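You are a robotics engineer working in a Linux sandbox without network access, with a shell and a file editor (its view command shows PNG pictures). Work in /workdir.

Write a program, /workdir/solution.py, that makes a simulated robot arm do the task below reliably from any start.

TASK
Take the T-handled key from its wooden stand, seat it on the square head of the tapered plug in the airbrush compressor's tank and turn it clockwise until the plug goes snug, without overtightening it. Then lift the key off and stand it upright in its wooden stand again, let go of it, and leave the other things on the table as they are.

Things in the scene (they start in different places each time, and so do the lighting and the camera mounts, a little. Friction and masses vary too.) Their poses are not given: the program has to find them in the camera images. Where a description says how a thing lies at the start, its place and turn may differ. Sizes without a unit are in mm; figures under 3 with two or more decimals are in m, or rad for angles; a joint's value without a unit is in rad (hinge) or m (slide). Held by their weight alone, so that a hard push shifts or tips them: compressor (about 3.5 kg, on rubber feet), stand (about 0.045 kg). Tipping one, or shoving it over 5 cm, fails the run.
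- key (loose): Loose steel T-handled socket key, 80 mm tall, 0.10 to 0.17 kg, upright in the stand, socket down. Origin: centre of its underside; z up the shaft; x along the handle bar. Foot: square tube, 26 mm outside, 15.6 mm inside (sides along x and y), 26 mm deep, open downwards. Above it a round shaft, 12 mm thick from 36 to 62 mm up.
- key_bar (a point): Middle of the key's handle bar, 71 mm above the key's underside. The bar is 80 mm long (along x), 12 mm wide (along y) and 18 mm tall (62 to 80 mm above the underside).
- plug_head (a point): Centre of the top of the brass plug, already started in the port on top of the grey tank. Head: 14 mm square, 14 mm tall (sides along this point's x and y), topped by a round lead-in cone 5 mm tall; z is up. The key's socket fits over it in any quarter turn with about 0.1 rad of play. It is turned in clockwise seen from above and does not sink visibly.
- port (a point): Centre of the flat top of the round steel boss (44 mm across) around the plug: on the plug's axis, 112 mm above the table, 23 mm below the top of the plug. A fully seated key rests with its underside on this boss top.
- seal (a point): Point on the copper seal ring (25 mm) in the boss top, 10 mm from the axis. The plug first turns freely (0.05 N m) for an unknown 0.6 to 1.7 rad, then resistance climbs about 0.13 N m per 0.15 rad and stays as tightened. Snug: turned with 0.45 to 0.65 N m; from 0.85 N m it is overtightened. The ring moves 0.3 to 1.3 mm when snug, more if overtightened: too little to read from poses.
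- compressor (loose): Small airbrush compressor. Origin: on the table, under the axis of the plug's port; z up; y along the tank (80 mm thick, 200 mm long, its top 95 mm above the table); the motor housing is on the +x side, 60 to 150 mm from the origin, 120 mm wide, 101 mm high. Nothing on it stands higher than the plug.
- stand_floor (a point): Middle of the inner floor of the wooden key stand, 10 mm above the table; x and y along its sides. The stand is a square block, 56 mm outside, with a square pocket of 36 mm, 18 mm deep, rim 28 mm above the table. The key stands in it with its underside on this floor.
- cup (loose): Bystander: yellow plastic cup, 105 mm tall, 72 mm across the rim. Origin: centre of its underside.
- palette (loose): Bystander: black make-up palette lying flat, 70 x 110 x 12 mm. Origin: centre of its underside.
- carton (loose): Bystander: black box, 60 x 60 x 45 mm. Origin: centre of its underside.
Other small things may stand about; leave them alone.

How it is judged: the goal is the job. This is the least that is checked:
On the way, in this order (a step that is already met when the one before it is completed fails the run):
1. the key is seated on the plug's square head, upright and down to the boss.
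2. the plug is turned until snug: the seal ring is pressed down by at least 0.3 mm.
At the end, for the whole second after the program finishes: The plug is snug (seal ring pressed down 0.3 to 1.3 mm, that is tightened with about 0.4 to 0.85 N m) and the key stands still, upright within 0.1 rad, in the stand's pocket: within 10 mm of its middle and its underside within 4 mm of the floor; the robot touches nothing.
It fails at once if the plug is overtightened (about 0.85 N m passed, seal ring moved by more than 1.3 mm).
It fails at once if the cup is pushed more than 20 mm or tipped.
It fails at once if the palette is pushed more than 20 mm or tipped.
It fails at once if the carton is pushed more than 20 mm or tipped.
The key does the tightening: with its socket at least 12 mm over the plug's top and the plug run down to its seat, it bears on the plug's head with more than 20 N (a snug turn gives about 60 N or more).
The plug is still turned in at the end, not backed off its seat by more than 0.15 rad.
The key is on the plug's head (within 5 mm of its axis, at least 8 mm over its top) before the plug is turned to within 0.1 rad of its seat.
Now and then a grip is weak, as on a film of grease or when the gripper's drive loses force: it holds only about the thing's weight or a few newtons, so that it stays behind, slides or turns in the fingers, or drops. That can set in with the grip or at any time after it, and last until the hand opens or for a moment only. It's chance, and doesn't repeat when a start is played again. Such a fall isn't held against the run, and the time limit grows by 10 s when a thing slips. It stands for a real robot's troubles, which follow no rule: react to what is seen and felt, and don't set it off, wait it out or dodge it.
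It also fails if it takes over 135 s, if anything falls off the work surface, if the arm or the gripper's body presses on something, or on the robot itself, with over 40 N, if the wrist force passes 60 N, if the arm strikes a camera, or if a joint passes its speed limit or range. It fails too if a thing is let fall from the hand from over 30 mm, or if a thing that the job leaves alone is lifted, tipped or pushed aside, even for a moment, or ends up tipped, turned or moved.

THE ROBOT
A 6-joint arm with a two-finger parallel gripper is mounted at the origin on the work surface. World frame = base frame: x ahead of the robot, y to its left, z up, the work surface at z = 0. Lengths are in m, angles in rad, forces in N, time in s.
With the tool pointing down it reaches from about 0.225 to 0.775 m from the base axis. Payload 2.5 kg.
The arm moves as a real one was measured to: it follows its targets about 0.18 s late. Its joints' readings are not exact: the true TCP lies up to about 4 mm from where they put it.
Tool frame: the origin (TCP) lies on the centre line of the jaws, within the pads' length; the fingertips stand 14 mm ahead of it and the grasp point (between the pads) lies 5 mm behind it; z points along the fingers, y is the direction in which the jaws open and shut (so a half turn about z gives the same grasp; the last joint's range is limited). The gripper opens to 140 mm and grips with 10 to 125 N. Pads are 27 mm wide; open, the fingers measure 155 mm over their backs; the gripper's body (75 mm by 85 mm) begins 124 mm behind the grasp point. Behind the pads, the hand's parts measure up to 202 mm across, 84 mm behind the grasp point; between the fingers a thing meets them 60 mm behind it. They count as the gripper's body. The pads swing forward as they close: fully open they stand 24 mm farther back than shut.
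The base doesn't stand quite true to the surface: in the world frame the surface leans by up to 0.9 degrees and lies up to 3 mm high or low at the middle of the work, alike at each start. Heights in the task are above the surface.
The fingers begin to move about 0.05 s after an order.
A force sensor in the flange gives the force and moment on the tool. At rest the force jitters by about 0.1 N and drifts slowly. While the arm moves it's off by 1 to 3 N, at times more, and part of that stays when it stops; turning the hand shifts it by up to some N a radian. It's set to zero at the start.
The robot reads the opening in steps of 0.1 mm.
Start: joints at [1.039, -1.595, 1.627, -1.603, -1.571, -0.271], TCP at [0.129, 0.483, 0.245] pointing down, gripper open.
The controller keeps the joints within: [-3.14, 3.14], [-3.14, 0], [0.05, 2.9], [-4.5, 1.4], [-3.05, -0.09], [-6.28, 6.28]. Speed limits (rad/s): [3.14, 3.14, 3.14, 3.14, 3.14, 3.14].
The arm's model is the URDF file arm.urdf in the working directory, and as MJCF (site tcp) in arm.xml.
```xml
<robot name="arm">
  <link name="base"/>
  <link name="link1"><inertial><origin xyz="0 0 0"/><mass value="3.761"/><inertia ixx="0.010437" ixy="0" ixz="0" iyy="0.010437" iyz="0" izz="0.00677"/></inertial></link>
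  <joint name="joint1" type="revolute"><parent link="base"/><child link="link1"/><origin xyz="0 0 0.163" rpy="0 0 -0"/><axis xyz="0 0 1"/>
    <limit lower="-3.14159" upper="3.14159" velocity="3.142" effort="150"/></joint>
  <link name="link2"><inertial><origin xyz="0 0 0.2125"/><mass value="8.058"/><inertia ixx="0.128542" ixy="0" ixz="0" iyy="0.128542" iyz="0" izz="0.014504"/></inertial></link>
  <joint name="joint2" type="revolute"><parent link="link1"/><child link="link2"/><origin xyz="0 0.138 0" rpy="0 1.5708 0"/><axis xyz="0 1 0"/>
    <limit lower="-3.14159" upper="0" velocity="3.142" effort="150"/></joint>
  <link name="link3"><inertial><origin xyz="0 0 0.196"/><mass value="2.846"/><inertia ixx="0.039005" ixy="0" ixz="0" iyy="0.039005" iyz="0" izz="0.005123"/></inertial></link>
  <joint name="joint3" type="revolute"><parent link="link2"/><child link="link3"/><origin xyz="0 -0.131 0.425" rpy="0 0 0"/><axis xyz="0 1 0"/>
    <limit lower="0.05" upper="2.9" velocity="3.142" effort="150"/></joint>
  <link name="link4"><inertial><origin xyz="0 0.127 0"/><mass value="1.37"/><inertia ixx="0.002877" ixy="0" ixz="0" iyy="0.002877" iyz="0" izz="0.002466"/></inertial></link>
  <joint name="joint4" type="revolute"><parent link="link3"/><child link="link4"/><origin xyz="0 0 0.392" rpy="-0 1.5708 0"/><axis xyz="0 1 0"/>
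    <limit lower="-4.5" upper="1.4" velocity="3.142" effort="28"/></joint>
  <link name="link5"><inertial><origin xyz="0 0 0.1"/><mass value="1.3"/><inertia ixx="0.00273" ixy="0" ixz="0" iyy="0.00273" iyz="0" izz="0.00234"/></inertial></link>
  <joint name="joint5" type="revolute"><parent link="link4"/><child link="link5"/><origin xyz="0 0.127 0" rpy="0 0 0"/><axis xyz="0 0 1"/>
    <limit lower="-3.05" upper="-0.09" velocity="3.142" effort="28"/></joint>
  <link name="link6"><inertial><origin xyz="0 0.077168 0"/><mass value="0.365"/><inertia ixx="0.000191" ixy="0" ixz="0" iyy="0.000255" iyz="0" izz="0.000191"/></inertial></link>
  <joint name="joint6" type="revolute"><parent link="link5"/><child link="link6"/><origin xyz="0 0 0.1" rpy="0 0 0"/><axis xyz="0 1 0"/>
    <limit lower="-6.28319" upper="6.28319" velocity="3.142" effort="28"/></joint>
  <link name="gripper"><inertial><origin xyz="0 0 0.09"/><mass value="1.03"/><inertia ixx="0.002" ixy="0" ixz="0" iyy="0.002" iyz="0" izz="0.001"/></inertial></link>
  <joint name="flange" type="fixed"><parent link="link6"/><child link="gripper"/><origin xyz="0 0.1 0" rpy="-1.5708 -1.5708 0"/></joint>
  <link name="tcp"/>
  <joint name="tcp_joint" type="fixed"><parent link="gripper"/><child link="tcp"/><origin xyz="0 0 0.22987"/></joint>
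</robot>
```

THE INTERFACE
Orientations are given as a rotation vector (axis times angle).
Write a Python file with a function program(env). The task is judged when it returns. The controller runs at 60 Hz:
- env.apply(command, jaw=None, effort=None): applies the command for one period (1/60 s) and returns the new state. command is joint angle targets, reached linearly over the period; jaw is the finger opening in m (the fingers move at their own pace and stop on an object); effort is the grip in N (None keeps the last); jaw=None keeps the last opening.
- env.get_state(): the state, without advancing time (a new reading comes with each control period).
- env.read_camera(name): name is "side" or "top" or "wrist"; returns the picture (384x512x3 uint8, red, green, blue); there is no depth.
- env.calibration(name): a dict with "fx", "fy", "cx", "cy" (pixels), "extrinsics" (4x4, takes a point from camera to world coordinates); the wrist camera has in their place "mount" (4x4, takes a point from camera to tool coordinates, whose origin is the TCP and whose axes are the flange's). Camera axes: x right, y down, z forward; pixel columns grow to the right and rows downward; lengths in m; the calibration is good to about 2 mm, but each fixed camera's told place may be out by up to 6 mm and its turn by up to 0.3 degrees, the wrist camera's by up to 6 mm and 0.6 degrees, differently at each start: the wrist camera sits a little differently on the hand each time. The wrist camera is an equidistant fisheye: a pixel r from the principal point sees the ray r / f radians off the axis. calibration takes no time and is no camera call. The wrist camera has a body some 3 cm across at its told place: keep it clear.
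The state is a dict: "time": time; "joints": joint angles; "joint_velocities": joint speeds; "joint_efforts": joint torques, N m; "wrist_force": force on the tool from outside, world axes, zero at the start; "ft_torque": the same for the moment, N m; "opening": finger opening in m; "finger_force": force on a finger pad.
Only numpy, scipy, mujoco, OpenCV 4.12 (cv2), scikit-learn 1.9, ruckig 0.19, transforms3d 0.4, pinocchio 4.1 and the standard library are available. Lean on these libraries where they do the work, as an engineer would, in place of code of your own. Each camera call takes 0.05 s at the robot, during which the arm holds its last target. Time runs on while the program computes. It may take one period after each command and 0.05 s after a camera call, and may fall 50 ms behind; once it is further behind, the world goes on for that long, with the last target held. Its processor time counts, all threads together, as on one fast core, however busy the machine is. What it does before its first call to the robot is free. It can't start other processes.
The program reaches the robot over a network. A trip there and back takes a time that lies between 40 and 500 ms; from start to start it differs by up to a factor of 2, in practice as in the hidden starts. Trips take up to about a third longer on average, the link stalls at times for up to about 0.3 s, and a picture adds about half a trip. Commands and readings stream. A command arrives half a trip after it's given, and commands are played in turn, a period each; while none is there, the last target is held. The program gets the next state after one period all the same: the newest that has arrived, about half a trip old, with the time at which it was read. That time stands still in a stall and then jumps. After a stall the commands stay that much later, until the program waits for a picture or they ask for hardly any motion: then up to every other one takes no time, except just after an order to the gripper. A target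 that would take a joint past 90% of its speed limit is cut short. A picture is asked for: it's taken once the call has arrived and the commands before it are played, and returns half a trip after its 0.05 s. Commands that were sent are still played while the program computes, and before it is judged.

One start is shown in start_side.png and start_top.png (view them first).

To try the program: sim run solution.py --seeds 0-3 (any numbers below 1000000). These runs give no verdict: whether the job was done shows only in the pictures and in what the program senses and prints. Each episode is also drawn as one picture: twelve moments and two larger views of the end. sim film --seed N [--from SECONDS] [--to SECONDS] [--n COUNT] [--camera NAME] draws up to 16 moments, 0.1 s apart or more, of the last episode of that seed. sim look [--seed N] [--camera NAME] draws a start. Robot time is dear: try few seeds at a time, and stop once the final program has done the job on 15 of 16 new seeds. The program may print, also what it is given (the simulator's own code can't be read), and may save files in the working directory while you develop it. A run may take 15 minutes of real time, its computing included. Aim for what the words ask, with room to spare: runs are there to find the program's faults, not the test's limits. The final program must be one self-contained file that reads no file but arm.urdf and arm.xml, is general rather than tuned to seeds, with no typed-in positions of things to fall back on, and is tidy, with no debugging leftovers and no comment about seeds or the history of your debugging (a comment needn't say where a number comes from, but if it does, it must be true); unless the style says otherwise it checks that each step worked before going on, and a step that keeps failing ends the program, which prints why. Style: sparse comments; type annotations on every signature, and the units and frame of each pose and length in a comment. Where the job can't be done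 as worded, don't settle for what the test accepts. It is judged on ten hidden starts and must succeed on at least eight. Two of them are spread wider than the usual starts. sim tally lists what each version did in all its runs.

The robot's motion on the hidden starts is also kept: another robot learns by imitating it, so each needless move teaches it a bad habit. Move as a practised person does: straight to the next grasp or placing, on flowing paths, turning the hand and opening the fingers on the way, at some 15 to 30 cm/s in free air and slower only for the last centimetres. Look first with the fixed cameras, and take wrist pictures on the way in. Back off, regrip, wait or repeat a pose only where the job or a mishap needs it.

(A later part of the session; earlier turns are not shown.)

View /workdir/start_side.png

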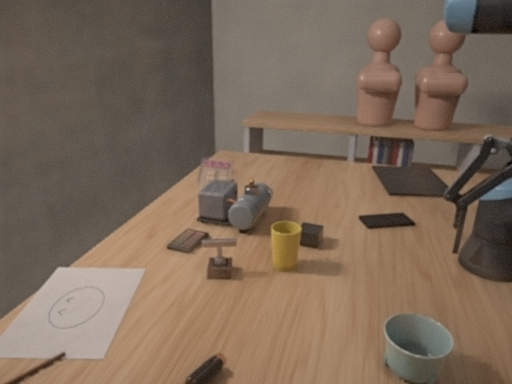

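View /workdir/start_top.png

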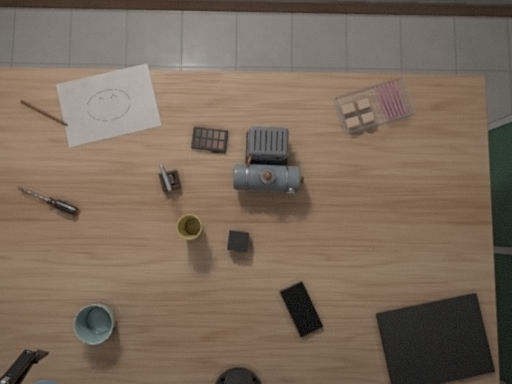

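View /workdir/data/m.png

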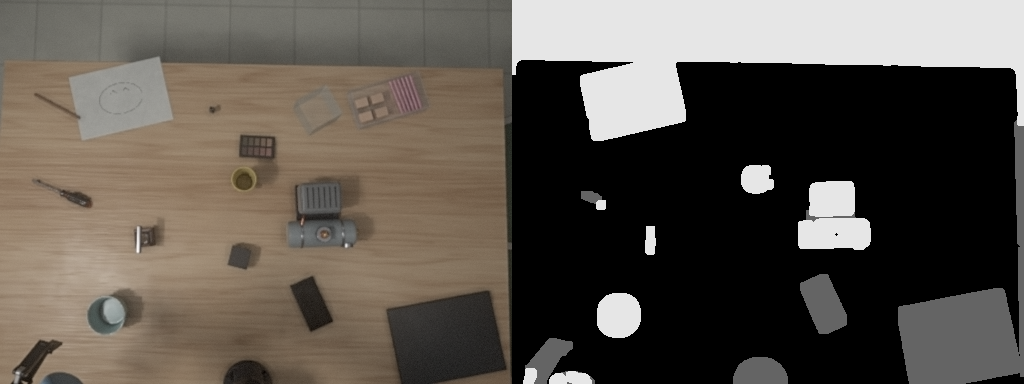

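```bash
cd /workdir; python - <<'E'
s=open('solution.py').read()
a=s.index("class Clutter");b=s.index("def find_dropped")
s=s[:a]+'''class Clutter:
    """What stands on the table besides the key, as an upper bound on its height, from the first top view."""

    def __init__(self, top: View, first_stand: Array, stand: Array) -> None:
        """The stand's places are those at the start, with the key in it, and now."""
        self.top, self.first_stand, self.stand = top, first_stand, stand
        colours = cv2.GaussianBlur(top.image, (0, 0), 0.8)
        wood = cv2.medianBlur(colours.astype(np.uint8), 121) + 12.0
        red, _, blue = cv2.split((colours + 12) / wood)
        tint = np.log(blue / red)
        heights = np.where(red < 0.62, 0.05, 0.0)
        heights[(abs(tint) > 0.1) & (red < 0.8)] = 0.05
        heights[(tint < -0.15) | ((tint > 0.15) & (blue > 0.7))] = 0.115
        heights = cv2.morphologyEx(cv2.medianBlur(heights.astype(np.float32), 3), cv2.MORPH_CLOSE, np.ones((9, 9)))
        self.heights = cv2.dilate(heights, np.ones((7, 7)))

    def hits(self, points: Array) -> Array:
        """Whether points (rows x columns x 3; m, world) may lie in something."""
        heights = lookup(self.heights, self.top.project(points))
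        heights[np.linalg.norm(points[..., :2] - self.first_stand[:2], axis=-1) < 0.065] = 0.0
        heights[np.linalg.norm(points[..., :2] - self.stand[:2], axis=-1) < 0.038] = STAND_RIM
        return (heights > 0.02) & (points[..., 2] < heights)


'''+s[b:]
s=s.replace("""for height in (0.01, 0.04, 0.07, 0.1)], 0)
    old &= np.linalg.norm(view.on_level(pixels, STAND_RIM)[..., :2] - stand[:2], axis=-1) > 0.06
""","""for height in (0.03, 0.045, 0.07, 0.1)], 0)
""").replace("(clear * np.sqrt(len(key.points)), clear, rest","(clear, rest").replace("_, clear, rest, key, vector = max","clear, rest, key, vector = max")
s=s.replace("clutter: Clutter, stand: Array) -> tuple[Rest","clutter: Clutter) -> tuple[Rest").replace("    channel = view.greyness()\n    pixels","    channel, table = view.greyness(), clutter.stand[2]\n    pixels").replace("stand[2] + middle[2]","table + middle[2]").replace("heading(yaw), stand[2], 0, 0","heading(yaw), table, 0, 0")
s=s.replace("clutter, height = Clutter(self.top), max(","height = max(").replace("""            if (found := find_dropped(view, clutter, self.stand))""","""            clutter = Clutter(self.top, self.first_stand, self.stand)
            if (found := find_dropped(view, clutter))""").replace("self.stand = self.stands[0]","self.stand = self.first_stand = self.stands[0]").replace("self.stand = candidate","self.stand = self.first_stand = candidate")
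s=s.replace(" | (np.linalg.norm(xy - self.stand[:2], axis=-1) < 0.04)","")
s=s.replace("""        print("rest", blob, rest, round(clear, 2), vector.round(3))\n""","""        print("rest", blob, rest.tilt, round(clear, 2), vector.round(3)) if clear > 0.4 else None\n""")
s=s.replace("""np.diag(stiffness),
                                                jacobian""","""np.diag(stiffness),
                                                  jacobian""")
open('solution.py','w').write(s)
E
cat > dev/t16.py <<'E'
from replay import *
cal=pickle.load(open(sorted(glob.glob('data/cap*'))[0],'rb'))['top_cal'];out=[]
for s in (17,19,6,15,25,34,35,42,54,71,79,10,0,7,44,66):
    v=View(cv2.imread(f'data/top/{s}.png')[...,::-1].astype('f4'),cal,cal['extrinsics'],False);t=time.time();C=Clutter(v,None,None)
    o=v.image[...,::-1].copy()
    for th,c in((.03,(255,0,0)),(.1,(0,0,255))): cv2.drawContours(o,cv2.findContours((C.heights>th).astype('u1'),1,1)[0],-1,c)
    out.append(o[50:350,40:480].astype('u1'))
print(time.time()-t);sheet(out,'data/m.png')
E
python dev/t16.py
```

View /workdir/data/m.png

```text
0.016698837280273438
```

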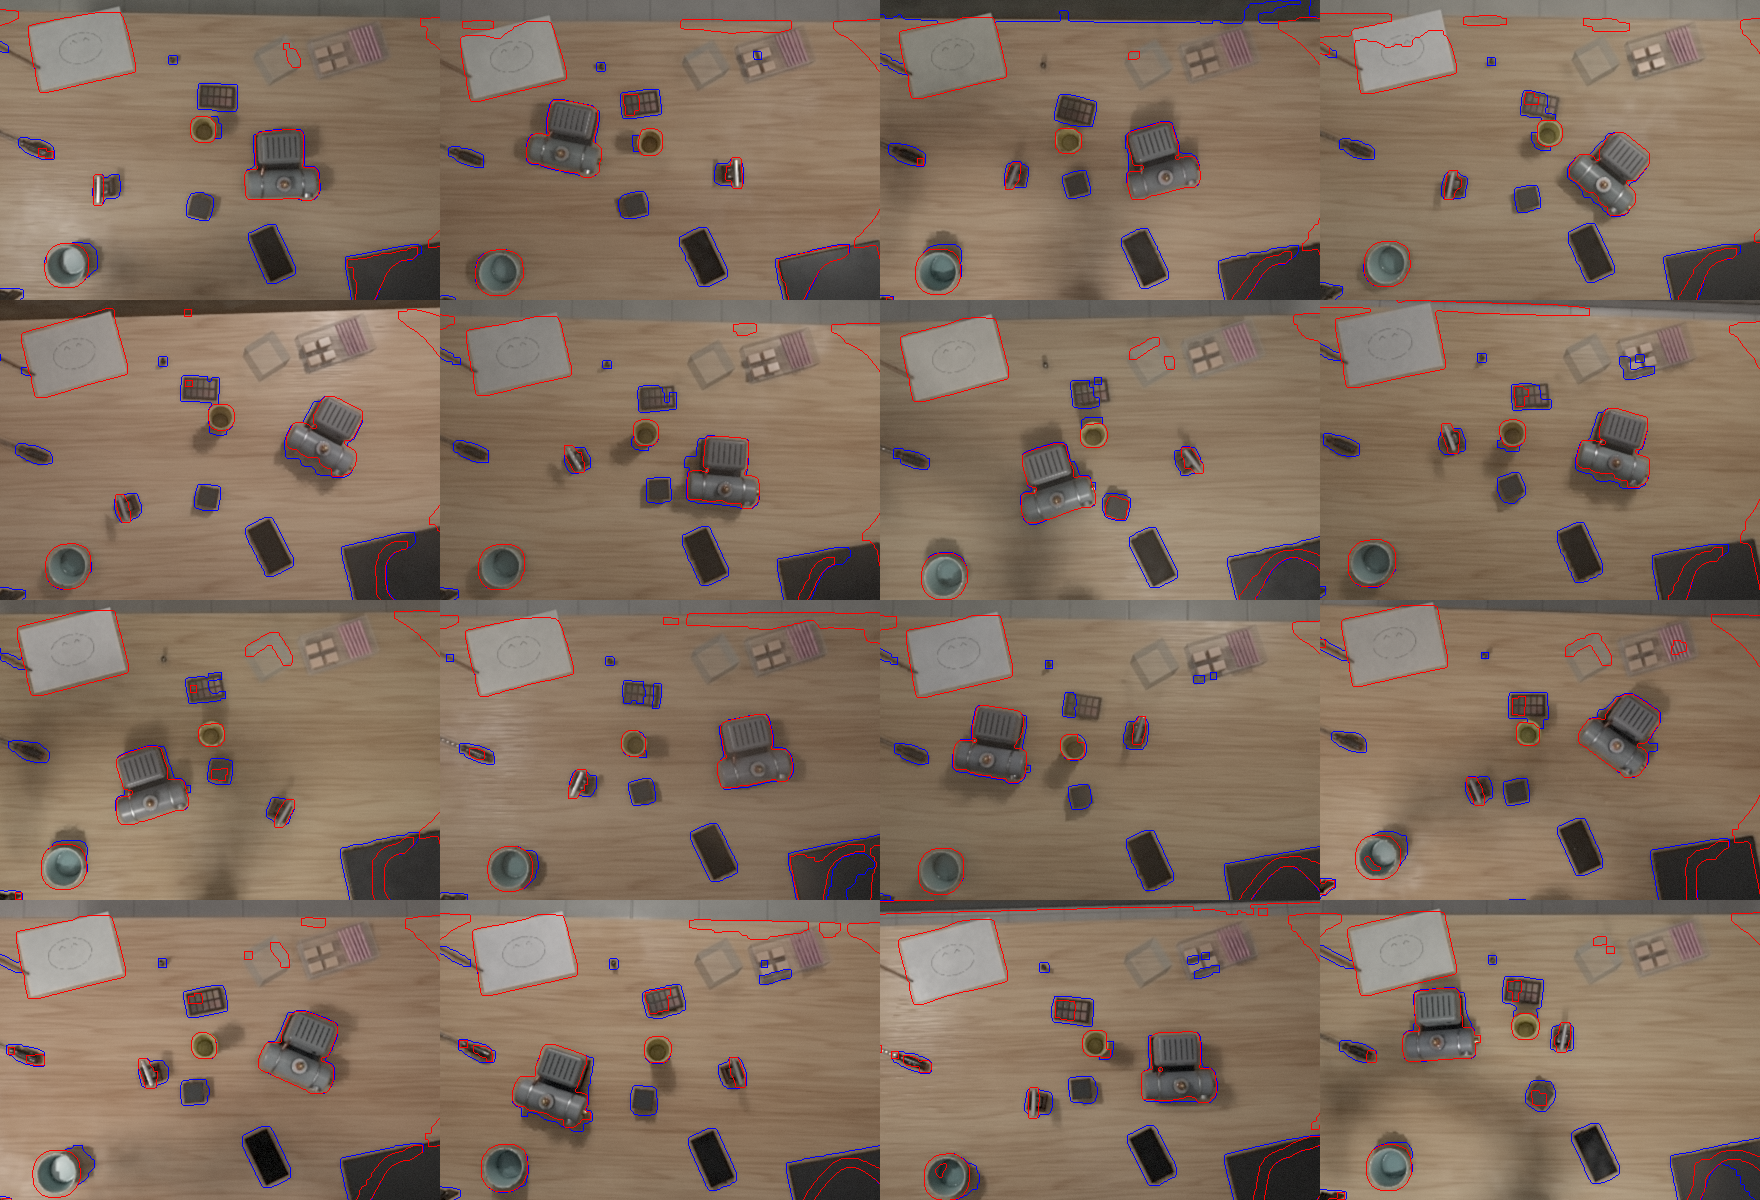

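```bash
cd /workdir; cat > dev/fall.py <<'E'
import sys;sys.path.insert(0,"/workdir/dev")
from stage import *
HOW=open('/workdir/dev/how').read().strip()
orig=Job.bring_to_plug
def staged(job):
    Job.bring_to_plug=orig
    a=job.arm;rng=np.random.default_rng();spot=free_spot(job,job.top);yaw=rng.uniform(-2.5,2.5);print('staged',HOW,spot,yaw)
    if HOW=='rim':
        yaw=job.stand[3]+wrap(bearing(spot-job.stand[:2])-np.pi/2-job.stand[3],np.pi/2)*0;yaw=job.stand[3]+np.round((bearing(spot-job.stand[:2])-np.pi/2-job.stand[3])/(np.pi/2))*np.pi/2
        P=np.r_[job.stand[:2]+.012*heading(yaw+np.pi/2),job.stand[2]+.028];yaw0=yaw;yaw=a.hand[3]+wrap(yaw-a.hand[3],np.pi)
        a.move((a.hand+up(.04),.1),(job.over(P,.02,yaw),.1),(job.over(P,.004,yaw),.05));a.go_to_height(a.lower(job.over(P,0,yaw)[2],a.push(30)));a.release()
        a.move((a.hand+up(.025),.1));a.move((a.hand+np.r_[.05*heading(yaw0+np.pi/2),0,0,0],.05));a.move((np.r_[a.hand[:2],.22,a.hand[3:]],.2))
    elif HOW=='end':
        P=np.r_[spot-.03*heading(yaw),job.stand[2]];h=job.over(P,.15,yaw);l=.6
        g=np.r_[P[:2]+.058*np.sin(l)*heading(yaw),P[2]+.058*np.cos(l)+.013*np.sin(l),yaw,l]
        a.move((a.hand+up(.14),.2),(h,FAST),(g+up(.12),FAST),(g+up(.008),.1));a.go_to_height(a.lower(g[2],a.push(30)));a.release();a.wait(.5)
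        a.move((a.hand+up(.1),.15),(np.r_[spot,.22,yaw,0],.2))
    else:
        P=np.r_[spot-(HOW=='flat')*.05*heading(yaw+np.pi/2),job.stand[2]]
        a.move((a.hand+up(.14),.2),(job.over(P,.15,yaw),FAST),(job.over(P,.03,yaw),.2),(job.over(P,.006,yaw),.08));job.set_down(job.over(P,0,yaw)[2]);knock(job,HOW)
    a.let_go=a.hand+np.r_[rng.normal(0,.03,2),0,0,0]
    raise Mishap('staged')
Job.bring_to_plug=staged
program=rec.program
E
for x in "flat 20" "end 21" "up 22" "rim 23"; do set -- $x; echo $1 > dev/how; sim run dev/fall.py --seeds $2-$2; done
```

```text
seed 20: stopped at 33.50 s: the program stopped with an error, or used up its computing time (33.5 s, 1.17 s of it while the program computed)
  peaks (forces smoothed over 0.04 s; joint_speed as a share of its limit): {'wrist_N': 27.62, 'joint_speed': 0.45}
  printed:
    Traceback (most recent call last):
      File "/workdir/dev/rec.py", line 14, in program
        try: solution.program(r)
             ~~~~~~~~~~~~~~~~^^^
      File "/workdir/solution.py", line 893, in program
        Job(env).run()
        ~~~~~~~~~~~~^^
      File "/workdir/solution.py", line 869, in run
        key = self.find_key_again() if key is None else key
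              ~~~~~~~~~~~~~~~~~~~^^
      File "/workdir/solution.py", line 701, in find_key_again
        if (key := self.look_at_key(place)) is None:
                   ~~~~~~~~~~~~~~~~^^^^^^^
      File "/workdir/solution.py", line 669, in look_at_key
        key, seen = fit_key(self.hover(guess), guess, 0.009, 0.015)
                    ~~~~~~~^^^^^^^^^^^^^^^^^^^^^^^^^^^^^^^^^^^^^^^^
      File "/workdir/solution.py", line 289, in fit_key
        vector, clear = bar.search(channel, np.r_[guess[:3], 0, 0, guess[3]], 20.0, x=span(reach, 0.0015), y=span(reach, 0.0015),
                        ~~~~~~~~~~^^^^^^^^^^^^^^^^^^^^^^^^^^^^^^^^^^^^^^^^^^^^^^^^^^^^^^^^^^^^^^^^^^^^^^^^^^^^^^^^^^^^^^^^^^^^^^^
      File "/workdir/solution.py", line 228, in search
        scores = np.tanh((lookup(smooth, at + out) - lookup(smooth, at - out)) / cap).mean(1)
                          ~~~~~~^^^^^^^^^^^^^^^^^^
      File "/workdir/solution.py", line 152, in lookup
        return cv2.remap(image, pixels[..., 0], pixels[..., 1], cv2.INTER_LINEAR, borderMode=cv2.BORDER_REPLICATE)
               ~~~~~~~~~^^^^^^^^^^^^^^^^^^^^^^^^^^^^^^^^^^^^^^^^^^^^^^^^^^^^^^^^^^^^^^^^^^^^^^^^^^^^^^^^^^^^^^^^^^
    cv2.error: OpenCV(4.12.0) /io/opencv/modules/imgproc/src/imgwarp.cpp:1713: error: (-215:Assertion failed) dst.cols < SHRT_MAX && dst.rows < SHRT_MAX && src.cols < SHRT_MAX && src.rows < SHRT_MAX in function 'remap'
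    
    stand [ 0.3942 -0.2459 -0.0039  0.5746] 0.51 key [-0.0004  0.0015  0.0109] 0.97
    staged flat [ 0.475 -0.375] 1.0000535718746772
    set down 0.0027 10.7417
    Mishap at 14.4 s: staged.
    rest 2 0.0 0.66 [ 0.438 -0.352 -0.004  0.     0.    -2.122]
    rest 2 0.0 0.62 [ 0.438 -0.35  -0.004  0.     0.    -2.152]
    rest 2 1.16 0.73 [ 0.437 -0.357 -0.004  0.     0.     2.648]
    rest 2 1.57 0.7 [ 0.435 -0.355 -0.004  0.     0.     2.618]
    rest 2 1.7 0.92 [ 0.442 -0.354 -0.004  0.     0.     2.558]
    rest 2 2.23 0.78 [ 0.445 -0.358 -0.004  0.     0.     2.558]
    plan [ 0.445 -0.356  0.013 -0.563 -0.85 ] [ 0.442 -0.355 -0.004  0.   ] 0.4365027374054935 [-0.00899232  0.07471507 -0.85      ]
    table 0.002336367204048692
    set down 0.0079 28.7667
    LOG data/run_21658777.pkl
    WEAK [] 0
seed 20 drawn, picture: /workdir/pics/film_28_20.png
1 run
seed 21: stopped at 34.39 s: the program stopped with an error, or used up its computing time (34.39 s, 0.93 s of it while the program computed)
  peaks (forces smoothed over 0.04 s; joint_speed as a share of its limit): {'wrist_N': 33.08, 'joint_speed': 0.61}
  printed:
    Traceback (most recent call last):
      File "/workdir/dev/rec.py", line 14, in program
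        try: solution.program(r)
             ~~~~~~~~~~~~~~~~^^^
      File "/workdir/solution.py", line 893, in program
        Job(env).run()
        ~~~~~~~~~~~~^^
      File "/workdir/solution.py", line 869, in run
        key = self.find_key_again() if key is None else key
              ~~~~~~~~~~~~~~~~~~~^^
      File "/workdir/solution.py", line 701, in find_key_again
        if (key := self.look_at_key(place)) is None:
                   ~~~~~~~~~~~~~~~~^^^^^^^
      File "/workdir/solution.py", line 669, in look_at_key
        key, seen = fit_key(self.hover(guess), guess, 0.009, 0.015)
                    ~~~~~~~^^^^^^^^^^^^^^^^^^^^^^^^^^^^^^^^^^^^^^^^
      File "/workdir/solution.py", line 289, in fit_key
        vector, clear = bar.search(channel, np.r_[guess[:3], 0, 0, guess[3]], 20.0, x=span(reach, 0.0015), y=span(reach, 0.0015),
                        ~~~~~~~~~~^^^^^^^^^^^^^^^^^^^^^^^^^^^^^^^^^^^^^^^^^^^^^^^^^^^^^^^^^^^^^^^^^^^^^^^^^^^^^^^^^^^^^^^^^^^^^^^
      File "/workdir/solution.py", line 228, in search
        scores = np.tanh((lookup(smooth, at + out) - lookup(smooth, at - out)) / cap).mean(1)
                          ~~~~~~^^^^^^^^^^^^^^^^^^
      File "/workdir/solution.py", line 152, in lookup
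        return cv2.remap(image, pixels[..., 0], pixels[..., 1], cv2.INTER_LINEAR, borderMode=cv2.BORDER_REPLICATE)
               ~~~~~~~~~^^^^^^^^^^^^^^^^^^^^^^^^^^^^^^^^^^^^^^^^^^^^^^^^^^^^^^^^^^^^^^^^^^^^^^^^^^^^^^^^^^^^^^^^^^
    cv2.error: OpenCV(4.12.0) /io/opencv/modules/imgproc/src/imgwarp.cpp:1713: error: (-215:Assertion failed) dst.cols < SHRT_MAX && dst.rows < SHRT_MAX && src.cols < SHRT_MAX && src.rows < SHRT_MAX in function 'remap'
    
    stand [ 0.5766  0.1726 -0.0055  2.6702] 0.51 key [ 0.0008 -0.0014  0.0094] 0.85
    staged end [0.43  0.135] -2.051305801221605
    Mishap at 16.6 s: staged.
    rest 4 0.0 0.45 [ 0.44   0.134 -0.005  0.     0.    -2.272]
    rest 4 0.0 0.45 [ 0.44   0.132 -0.005  0.     0.    -2.212]
    rest 4 1.16 0.7 [ 0.413  0.096 -0.005  0.     0.    -2.032]
    rest 4 1.57 0.43 [ 0.405  0.091 -0.005  0.     0.    -2.152]
    rest 4 1.7 0.43 [ 0.411  0.098 -0.005  0.     0.    -2.092]
    rest 4 2.23 0.42 [ 0.415  0.105 -0.005  0.     0.    -2.122]
    rest 1 1.16 0.43 [ 0.609  0.136 -0.005  0.     0.    -0.502]
    plan [ 0.412  0.097  0.034  1.088 -0.58 ] [ 0.412  0.107 -0.006  0.   ] 1.0878043285569539 [ 0.     0.071 -0.58 ]
    set down 0.0044 30.4
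    LOG data/run_21663303.pkl
    WEAK [] 0
seed 21 drawn, picture: /workdir/pics/film_29_21.png
1 run
seed 22: stopped at 17.37 s: the program stopped with an error, or used up its computing time (17.37 s, 0.85 s of it while the program computed)
  peaks (forces smoothed over 0.04 s; joint_speed as a share of its limit): {'wrist_N': 25.98, 'joint_speed': 0.42}
  printed:
    Traceback (most recent call last):
      File "/workdir/dev/rec.py", line 14, in program
        try: solution.program(r)
             ~~~~~~~~~~~~~~~~^^^
      File "/workdir/solution.py", line 893, in program
        Job(env).run()
        ~~~~~~~~~~~~^^
      File "/workdir/solution.py", line 869, in run
        key = self.find_key_again() if key is None else key
              ~~~~~~~~~~~~~~~~~~~^^
      File "/workdir/solution.py", line 701, in find_key_again
        if (key := self.look_at_key(place)) is None:
                   ~~~~~~~~~~~~~~~~^^^^^^^
      File "/workdir/solution.py", line 669, in look_at_key
        key, seen = fit_key(self.hover(guess), guess, 0.009, 0.015)
                    ~~~~~~~^^^^^^^^^^^^^^^^^^^^^^^^^^^^^^^^^^^^^^^^
      File "/workdir/solution.py", line 289, in fit_key
        vector, clear = bar.search(channel, np.r_[guess[:3], 0, 0, guess[3]], 20.0, x=span(reach, 0.0015), y=span(reach, 0.0015),
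                        ~~~~~~~~~~^^^^^^^^^^^^^^^^^^^^^^^^^^^^^^^^^^^^^^^^^^^^^^^^^^^^^^^^^^^^^^^^^^^^^^^^^^^^^^^^^^^^^^^^^^^^^^^
      File "/workdir/solution.py", line 228, in search
        scores = np.tanh((lookup(smooth, at + out) - lookup(smooth, at - out)) / cap).mean(1)
                          ~~~~~~^^^^^^^^^^^^^^^^^^
      File "/workdir/solution.py", line 152, in lookup
        return cv2.remap(image, pixels[..., 0], pixels[..., 1], cv2.INTER_LINEAR, borderMode=cv2.BORDER_REPLICATE)
               ~~~~~~~~~^^^^^^^^^^^^^^^^^^^^^^^^^^^^^^^^^^^^^^^^^^^^^^^^^^^^^^^^^^^^^^^^^^^^^^^^^^^^^^^^^^^^^^^^^^
    cv2.error: OpenCV(4.12.0) /io/opencv/modules/imgproc/src/imgwarp.cpp:1713: error: (-215:Assertion failed) dst.cols < SHRT_MAX && dst.rows < SHRT_MAX && src.cols < SHRT_MAX && src.rows < SHRT_MAX in function 'remap'
    
    stand [ 0.5079 -0.2557 -0.0031  0.3985] 0.63 key [0.0012 0.0016 0.0107] 0.89
    staged up [ 0.36  -0.335] 0.5415269708648172
    set down 0.0023 10.8333
    Mishap at 12.5 s: staged.
    rest 4 0.0 0.88 [ 0.361 -0.336 -0.003  0.     0.    -2.602]
    rest 4 0.0 0.85 [ 0.355 -0.332 -0.003  0.     0.    -2.602]
    rest 4 1.16 0.42 [ 0.319 -0.358 -0.003  0.     0.    -2.992]
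    rest 4 1.57 0.55 [ 0.388 -0.322 -0.003  0.     0.     0.758]
    LOG data/run_21665723.pkl
    WEAK [] 0
seed 22 drawn, picture: /workdir/pics/film_30_22.png
1 run
seed 23: stopped at 33.93 s: the program stopped with an error, or used up its computing time (33.93 s, 1.41 s of it while the program computed)
  peaks (forces smoothed over 0.04 s; joint_speed as a share of its limit): {'wrist_N': 21.29, 'joint_speed': 0.49}
  printed:
    Traceback (most recent call last):
      File "/workdir/dev/rec.py", line 14, in program
        try: solution.program(r)
             ~~~~~~~~~~~~~~~~^^^
      File "/workdir/solution.py", line 893, in program
        Job(env).run()
        ~~~~~~~~~~~~^^
      File "/workdir/solution.py", line 869, in run
        key = self.find_key_again() if key is None else key
              ~~~~~~~~~~~~~~~~~~~^^
      File "/workdir/solution.py", line 701, in find_key_again
        if (key := self.look_at_key(place)) is None:
                   ~~~~~~~~~~~~~~~~^^^^^^^
      File "/workdir/solution.py", line 669, in look_at_key
        key, seen = fit_key(self.hover(guess), guess, 0.009, 0.015)
                    ~~~~~~~^^^^^^^^^^^^^^^^^^^^^^^^^^^^^^^^^^^^^^^^
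      File "/workdir/solution.py", line 289, in fit_key
        vector, clear = bar.search(channel, np.r_[guess[:3], 0, 0, guess[3]], 20.0, x=span(reach, 0.0015), y=span(reach, 0.0015),
                        ~~~~~~~~~~^^^^^^^^^^^^^^^^^^^^^^^^^^^^^^^^^^^^^^^^^^^^^^^^^^^^^^^^^^^^^^^^^^^^^^^^^^^^^^^^^^^^^^^^^^^^^^^
      File "/workdir/solution.py", line 228, in search
        scores = np.tanh((lookup(smooth, at + out) - lookup(smooth, at - out)) / cap).mean(1)
                          ~~~~~~^^^^^^^^^^^^^^^^^^
      File "/workdir/solution.py", line 152, in lookup
        return cv2.remap(image, pixels[..., 0], pixels[..., 1], cv2.INTER_LINEAR, borderMode=cv2.BORDER_REPLICATE)
               ~~~~~~~~~^^^^^^^^^^^^^^^^^^^^^^^^^^^^^^^^^^^^^^^^^^^^^^^^^^^^^^^^^^^^^^^^^^^^^^^^^^^^^^^^^^^^^^^^^^
    cv2.error: OpenCV(4.12.0) /io/opencv/modules/imgproc/src/imgwarp.cpp:1713: error: (-215:Assertion failed) dst.cols < SHRT_MAX && dst.rows < SHRT_MAX && src.cols < SHRT_MAX && src.rows < SHRT_MAX in function 'remap'
    
    stand [ 0.5941  0.3445 -0.0077  2.7853] 0.71 key [0.001  0.0007 0.0102] 0.92
    staged rim [0.435 0.355] -0.1906970770875387
    Mishap at 12.7 s: staged.
    rest 4 0.0 0.66 [ 0.48   0.384 -0.008  0.     0.     1.268]
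    rest 4 0.0 0.61 [ 0.481  0.386 -0.008  0.     0.    -1.852]
    rest 4 1.16 0.62 [ 0.471  0.382 -0.008  0.     0.     2.888]
    rest 4 1.57 0.62 [ 0.476  0.382 -0.008  0.     0.     2.858]
    rest 4 1.7 0.89 [ 0.478  0.383 -0.008  0.     0.     2.828]
    rest 4 2.23 0.7 [ 0.484  0.381 -0.008  0.     0.     2.828]
    rest 1 0.0 0.51 [ 0.38   0.751 -0.008  0.     0.    -3.172]
    rest 1 0.0 0.5 [ 0.388  0.723 -0.008  0.     0.    -3.232]
    rest 2 0.0 0.51 [ 0.767  0.303 -0.008  0.     0.     1.328]
    rest 2 0.0 0.5 [ 0.748  0.309 -0.008  0.     0.    -1.882]
    plan [ 0.483  0.382  0.007 -0.31  -0.68 ] [ 0.468  0.383 -0.008  0.   ] -0.3098080131002803 [-0.00972724  0.07400953 -1.02      ]
    table -0.0016962357207323886
    set down 0.0034 29.0583
    LOG data/run_21670353.pkl
    WEAK [] 0
seed 23 drawn, picture: /workdir/pics/film_31_23.png
1 run
```

```bash
cd /workdir; python - <<'E'
s=open('solution.py').read()
s=s.replace("""    vector, clear = bar.search(channel, np.r_[guess[:3], 0, 0, guess[3]], 20.0, x=span(reach, 0.0015), y=span(reach, 0.0015),
                               z=span(rise, 0.005), yaw=span(0.7 if rise else 0.4, 0.05))
""","""    vector, _ = bar.search(channel, np.r_[guess[:3], 0, 0, guess[3]], 20.0, x=span(reach, 0.002), y=span(reach, 0.002),
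                           yaw=span(0.7, 0.07))
    vector, clear = bar.search(channel, vector, 20.0, x=span(0.002 + rise / 3, 0.001), y=span(0.002, 0.001),
                               z=span(rise, 0.003), yaw=span(0.04, 0.02))
""")
s=s.replace("x=span(0.002 + rise / 3, 0.001), y=span(0.002, 0.001)","x=span(0.002 + rise / 3, 0.001), y=span(0.002 + rise / 3, 0.001)")
s=s.replace("fit_key(self.hover(guess), guess, 0.009, 0.015)","fit_key(self.hover(guess), guess, 0.016, 0.015)")
open('solution.py','w').write(s)
E
grep -c . solution.py; grep -n "^def \|^class " solution.py | awk '{print $2}' | cut -d'(' -f1 | sort | uniq -d; sim film --seed 20 --from 16 --to 33 --n 16
```

View /workdir/pics/film_28_20.png

View /workdir/pics/film_29_21.png

```text
754
picture: /workdir/pics/part_1_20.png
```

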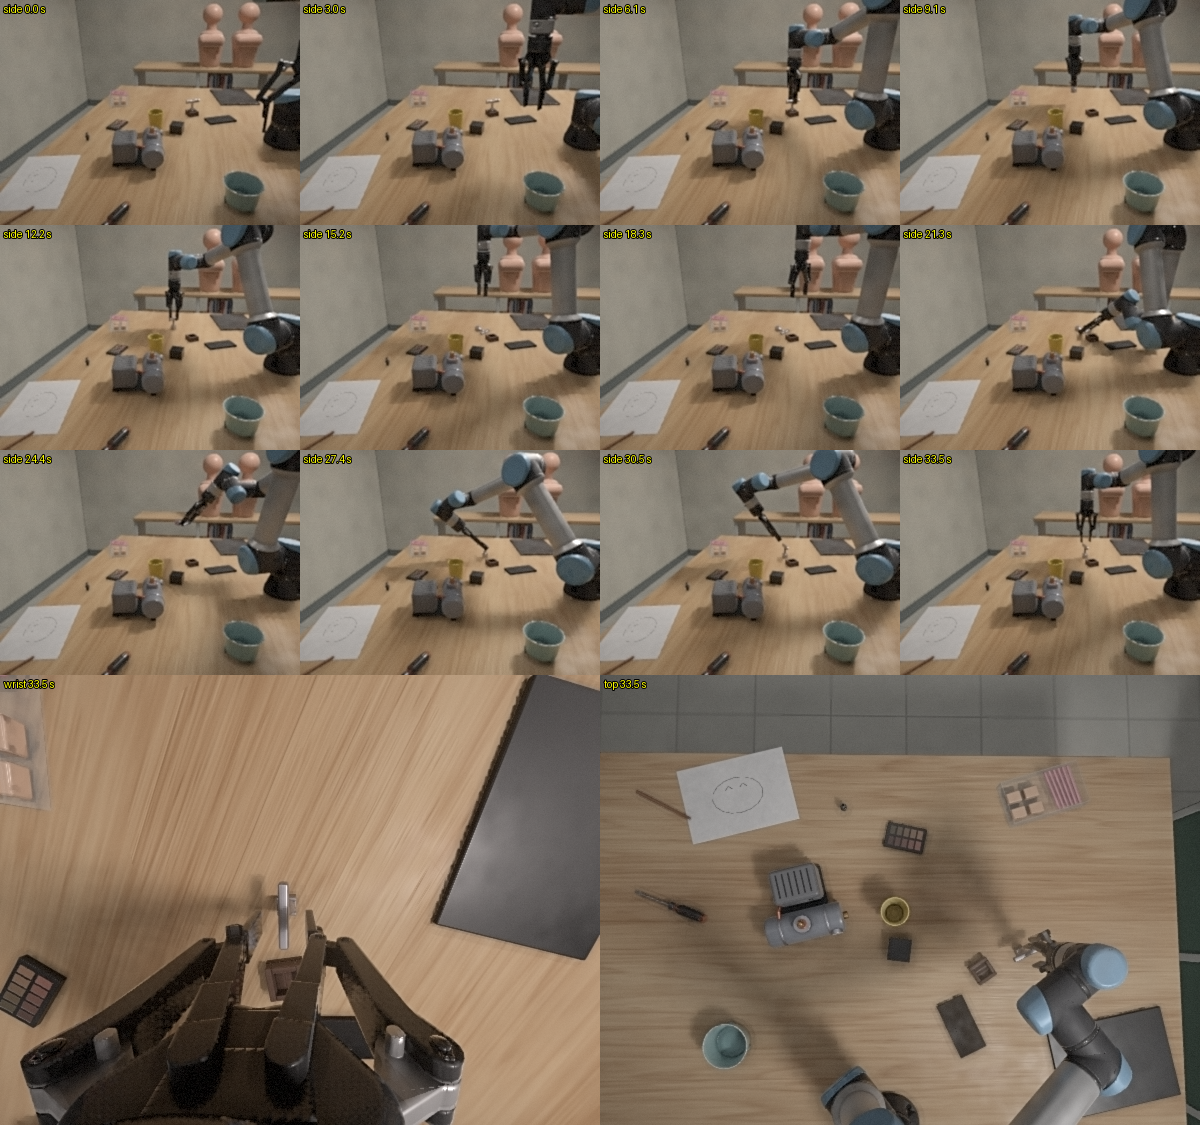

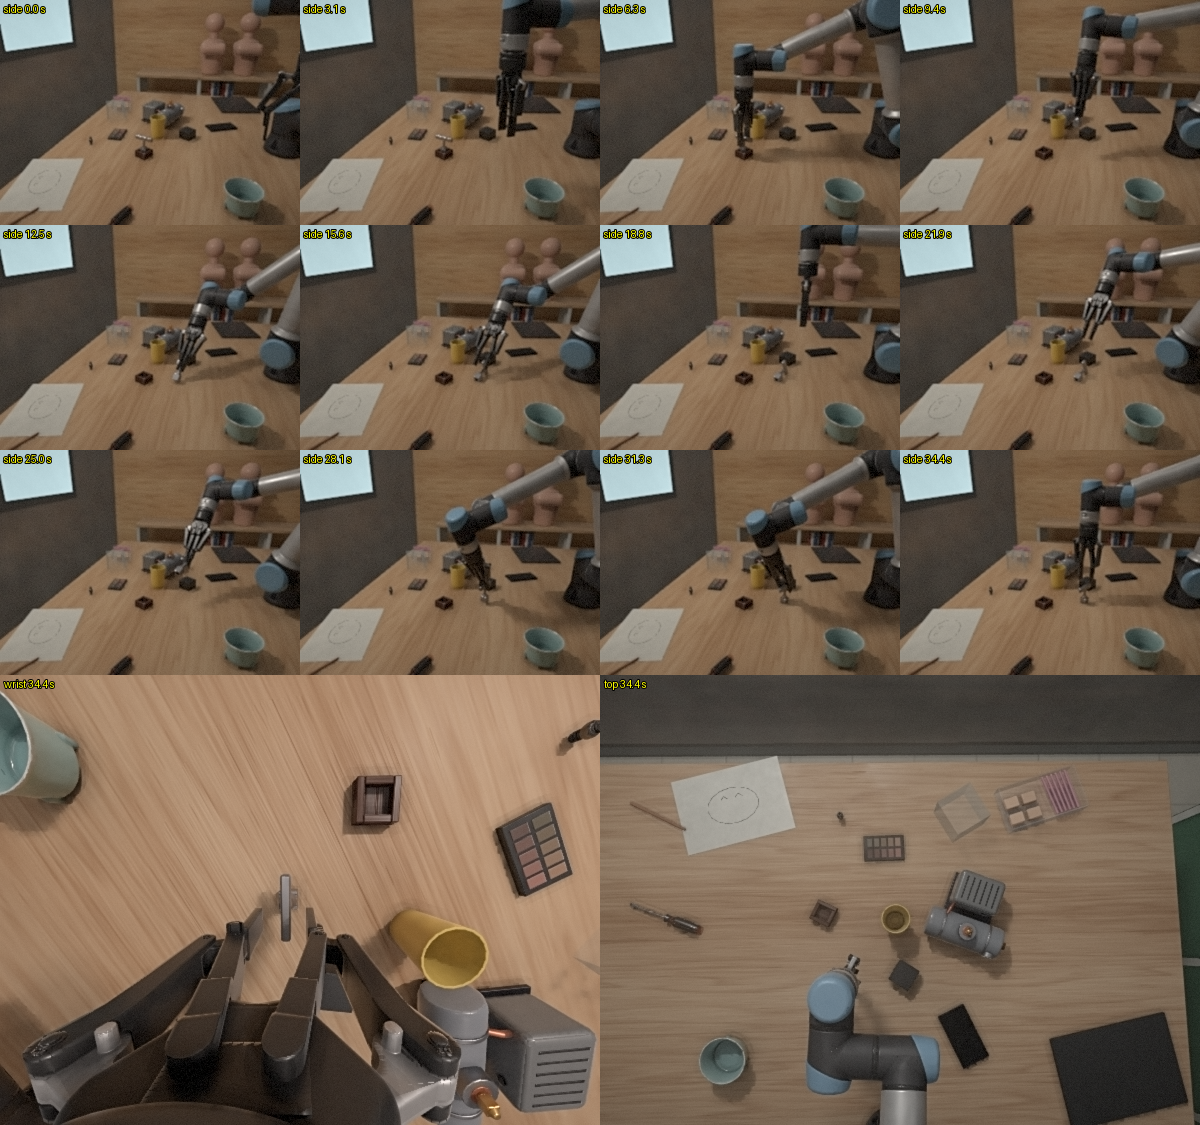

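```bash
cd /workdir; python - <<'E'
s=open('solution.py').read()
def rep(a,b):
    global s
    assert s.count(a)==1,(s.count(a),a)
    s=s.replace(a,b)
def cut(a,b,new):
    global s
    i=s.index(a);j=s.index(b,i);s=s[:i]+new+s[j:]
rep("FEEL_LEAD, PRESS_LEAD = 0.0023, 0.0012  # m;","FEEL_LEAD, NEAR_LEAD, PRESS_LEAD = 0.0025, 0.0016, 0.0012  # m;")
rep("0.0 if lead >= FEEL_LEAD else -0.02","0.0 if lead > PRESS_LEAD else -0.02")
rep("self.feel(PRESS_LEAD if pressing else FEEL_LEAD)","self.feel(PRESS_LEAD if pressing else FEEL_LEAD if height > expected + 0.004 else NEAR_LEAD)")
rep("""        self.wait(1.5, lambda: bool(np.all(self.recent("opening", 5) < width + 0.003)))
""","""        self.wait(2.0, lambda: self.state["opening"] < width + 0.003)
        met = self.state["time"]
        self.wait(0.5, lambda: self.state["time"] > met + 0.06)
""")
rep("""is None or joints[2] < 0.4 or abs(joints[4] + np.pi / 2) > 1.3:""","""is None or not 0.4 < joints[2] < 2.6 or abs(joints[4] + np.pi / 2) > 1.3:""")
rep("if parts[12:, 2].min() < 0.008 or clutter.hits(parts[None]).any():","if parts[12:, 2].min() < 0.008 or np.hypot(*parts.T[:2]).min() < 0.19 or clutter.hits(parts[None]).any():")
rep("def find_dropped(view: View, clutter: Clutter)","def find_dropped(view: View, clutter: Clutter, near: Array)")
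rep("from the steel that is new in a view.","from new steel seen near a hand.")
rep("    steel = (cv2.GaussianBlur(channel, (0, 0), 1.0)[:len(pixels)] > 14) & ~old\n","    close = np.linalg.norm(view.on_level(pixels, table)[..., :2] - near[:2], axis=-1) < 0.25\n    steel = (cv2.GaussianBlur(channel, (0, 0), 1.0)[:len(pixels)] > 14) & close & ~old\n")
rep("if clear > 0.4 else None\n\n","if clear > 0.5 else None\n\n")
rep("find_dropped(view, clutter))","find_dropped(view, clutter, lost))")
cut("        toward = arm.hand[3] if apart","        return arm.picture(\"wrist\")\n\n    def look_in",'''        can_turn_on = self.snug or arm.hand[3] > -2.7
        toward = arm.hand[3] if apart(arm.let_go, key) < 0.015 and can_turn_on else bearing(key)
        above = np.r_[key[:2], key[2] + HOVER, toward + wrap(key[3] - toward, np.pi), 0]
        hands, clear = [], max(above[2], SAFE_HEIGHT)
        if apart(above, arm.hand) > 0.015 or abs(above[3] - arm.hand[3]) > 0.1:
            start = arm.hand + up(max(0.0, clear - arm.hand[2]))
            near = above + (start - above) * 0.09 / max(apart(above, start), 0.18)
            near[2] = clear
            inmost = min(np.linspace(start, near, 20)[1:], key=lambda hand: np.hypot(*hand[:2]))
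            inmost[:2] *= max(1.0, 0.3 / np.hypot(*inmost[:2]))  # keeps away from the base
            hands = [start, inmost, near]
        arm.move(*((hand, FAST) for hand in hands + [above]))
''')
rep("abs(change[4]) / 0.8, TICK))","abs(change[4]) / 0.8, 1e-6))")
rep("up(max(0.045, 0.115 + self.held[1] - arm.hand[2]))","up(max(0.07, 0.115 + self.held[1] - arm.hand[2]))")
cut("        view = arm.picture(\"wrist\")\n        held, seen","    def tighten",'''        return self.look_at_hold()

    def look_at_hold(self) -> View:
        """Take a wrist picture, and update `held` if the key has slid down or tipped in the fingers."""
        view = self.arm.picture("wrist")
        held, seen = fit_held(view, self.arm.mount, self.held)
        print("held", held.round(4), seen)
        if seen > 0.35 and (held[1] > self.held[1] + 0.004 or abs(held[2] - self.held[2]) > 0.06):
            self.held = held
        return view

    def bring_to_plug(self) -> bool:
        """Bring the socket to the top of the plug, square with its head."""
        arm = self.arm
        off = wrap(bearing(self.port[:2] - arm.hand[:2]) - arm.hand[3], 2 * np.pi)
        yaw = arm.hand[3] + off - np.clip(off, -VIEW_ANGLE, VIEW_ANGLE)
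        yaw = 1.1 + wrap(yaw - 1.1, 2 * np.pi)  # leaves the last joint room for the turn
        port, seen = fit_port(self.carry(self.port, PLUG_TOP + 0.03, yaw, 0.055), self.port)
        print("port", port.round(4), seen)
        if seen < 0.5:
            return False
        self.port = port
        yaw += wrap(port[3] - yaw, np.pi / 2)
        arm.move((self.over(port, PLUG_TOP + 0.016, yaw), 0.15), (self.over(port, PLUG_TOP, yaw), 0.045), blend=0.4)
        return True

    def seat(self) -> bool:
        """Lower the key over the plug onto the boss, turning it to and fro if it catches on the head."""
        arm, unloaded = self.arm, self.arm.push(30)

        def seated_height() -> float:
            return self.over(self.port, 0, 0)[2]

        def is_caught() -> bool:
            return touch is not None and touch > seated_height() + DEPTH_TOLERANCE

        touch = arm.lower(seated_height(), unloaded)
        print("touch", touch and round(touch - seated_height(), 4), arm.state["time"])
        if is_caught():
            self.look_at_hold()
        if is_caught():
            for turn in [0.4] * 45 + [-0.4] * 280:
                if arm.measured()[2] < touch - 0.001 or abs(arm.torque()) > 0.1:
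                    break
                arm.feel(PRESS_LEAD / 2, turn)
            touch = arm.lower(seated_height(), unloaded)
            self.tightness = max(self.tightness, arm.torque())
            print("touch", touch and round(touch - seated_height(), 4), arm.state["time"])
        if touch is None:
            arm.release()
            raise Mishap("the key slid up in the fingers")
        arm.go_to_height(touch + 0.0006)
        return not is_caught()

''')
cut("                arm.wait(1.5, lambda: abs(arm.recent(\"joint_velocities\"","            rate = min(",'''                arm.wait(1.5, lambda: abs(arm.recent("joint_velocities", 6)[:, -1]).max() < 0.02)
                at_rest = float(np.median(arm.recent("joint_efforts", 6)[:, -1]))  # has no drift
                print("tight", round(self.tightness, 3), round(at_rest, 3), round(start - yaw, 2), arm.state["time"])
                self.snug, self.tightness, rate, target = at_rest > SNUG_LEAST - 0.01, max(at_rest, SNUG - 0.13), 0.0, yaw
''')
cut("                    unloaded = self.arm.push(5)","                    key = self.put_back()",'''                    self.grasp(key)
                    if not self.snug and (apart(key, self.port) < 0.015 or self.bring_to_plug()) and self.seat():
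                        self.tighten()
''')
open('solution.py','w').write(s)
E
for x in "flat 24" "end 25" "up 26" "rim 27"; do set -- $x; echo $1 > dev/how; sim run dev/fall.py --seeds $2-$2 | grep -v "rest \|1 run"; done
```

```text
seed 24: ran (61.74 s, 1.11 s of it while the program computed)
  peaks (forces smoothed over 0.04 s; joint_speed as a share of its limit): {'wrist_N': 18.44, 'joint_speed': 0.71}
  printed:
    stand [ 5.0760e-01 -2.6680e-01 -7.0000e-04  2.6385e+00] 0.68 key [0.0021 0.0021 0.0093] 0.94
    staged flat [ 0.45 -0.4 ] -1.1442508733597423
    set down 0.0018 11.3333
    Mishap at 14.9 s: staged.
    plan [ 0.486 -0.383  0.016 -2.707 -0.85 ] [ 0.489 -0.392 -0.     0.   ] -2.7072952754842303 [-0.00899232  0.07471507 -0.85      ]
    table 0.0009173242782881327
    set down 0.0039 29.5333
    key at [-0.0008 -0.0011  0.0017 -0.011 ] 0.8918190002441406
    held [0.0002 0.0594 0.0031] 0.65
    port [0.4617 0.2823 0.1062 0.0045] 1.0
    touch -0.0004 46.7667
    tight 0.471 0.493 2.36 51.2083
    held [-0.0001  0.0582  0.0074] 0.575
    stand again [-0.001  -0.0027 -0.0019 -0.0162] 0.86
    set down 0.0009 58.3333
    stand [ 5.0800e-01 -2.6710e-01 -2.6000e-03  2.6365e+00] 0.73 key [ 0.0016 -0.      0.0108] 0.95
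    Done: the plug is snug at 0.49 N m and the key is back in its stand.
    LOG data/run_21692446.pkl
    WEAK [] 0
seed 24 drawn, picture: /workdir/pics/film_32_24.png
seed 25: ran (38.93 s, 0.53 s of it while the program computed)
  peaks (forces smoothed over 0.04 s; joint_speed as a share of its limit): {'wrist_N': 20.83, 'joint_speed': 0.32}
  printed:
    stand [ 0.3827  0.245  -0.0069  0.3404] 0.52 key [-0.0002  0.0007  0.0101] 0.81
    staged end [0.52 0.18] 1.9116234501090048
    Mishap at 7.0 s: the key slipped out of the fingers.
    stand [ 0.3821  0.2453 -0.0089  0.3313] 0.56 key [-0.0005  0.0016  0.0107] 0.73
    held [0.     0.0574 0.0098] 0.7
    port [ 0.5387 -0.3425  0.1108  1.4003] 0.9375
    touch 0.0001 22.95
    tight 0.485 0.488 2.02 27.2333
    held [ 0.      0.0588 -0.0122] 0.725
    stand again [-0.0002  0.001  -0.0003  0.0015] 0.66
    set down 0.0009 35.2833
    stand [ 0.3819  0.2453 -0.0091  0.335 ] 0.56 key [0.0003 0.0012 0.0113] 0.78
    Done: the plug is snug at 0.49 N m and the key is back in its stand.
    LOG data/run_21698654.pkl
    WEAK [6.02] 49
seed 25 drawn, picture: /workdir/pics/film_33_25.png
seed 26: ran (43.41 s, 0.98 s of it while the program computed)
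  peaks (forces smoothed over 0.04 s; joint_speed as a share of its limit): {'wrist_N': 23.96, 'joint_speed': 0.53}
  printed:
    stand [ 0.5131  0.1921 -0.0069  2.729 ] 0.58 key [-0.0013  0.0006  0.0104] 0.97
    staged up [0.365 0.13 ] -0.7736981889183299
    set down 0.0019 10.1833
    Mishap at 11.9 s: staged.
    key at [ 0.0004  0.0012  0.0002 -0.0101] 0.8992144465446472
    held [0.0001 0.0566 0.0134] 0.8
    port [ 0.5309 -0.209   0.1088  0.1536] 1.0
    touch 0.0002 28.6167
    tight 0.465 0.492 1.54 32.5083
    held [ 0.001   0.0561 -0.0116] 0.9
    stand again [ 0.0031 -0.0002 -0.0091  0.0022] 0.76
    set down -0.001 39.9333
    stand [ 0.514   0.1897 -0.0095  2.7312] 0.64 key [0.0007 0.0033 0.0107] 0.87
    Done: the plug is snug at 0.49 N m and the key is back in its stand.
    LOG data/run_21704933.pkl
    WEAK [] 0
seed 26 drawn, picture: /workdir/pics/film_34_26.png
seed 27: ran (16.37 s, 0.68 s of it while the program computed)
  peaks (forces smoothed over 0.04 s; joint_speed as a share of its limit): {'wrist_N': 18.82, 'joint_speed': 0.25}
  printed:
    stand [ 4.7690e-01 -1.3120e-01 -1.2000e-03  2.7628e+00] 0.66 key [0.0031 0.0001 0.0107] 0.92
    staged rim [ 0.435 -0.28 ] 1.035225683385363
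    Mishap at 12.6 s: staged.
    Stopped: the hand has no room to pick the toppled key up.
    LOG data/run_21707494.pkl
    WEAK [] 0
seed 27 drawn, picture: /workdir/pics/film_35_27.png
```

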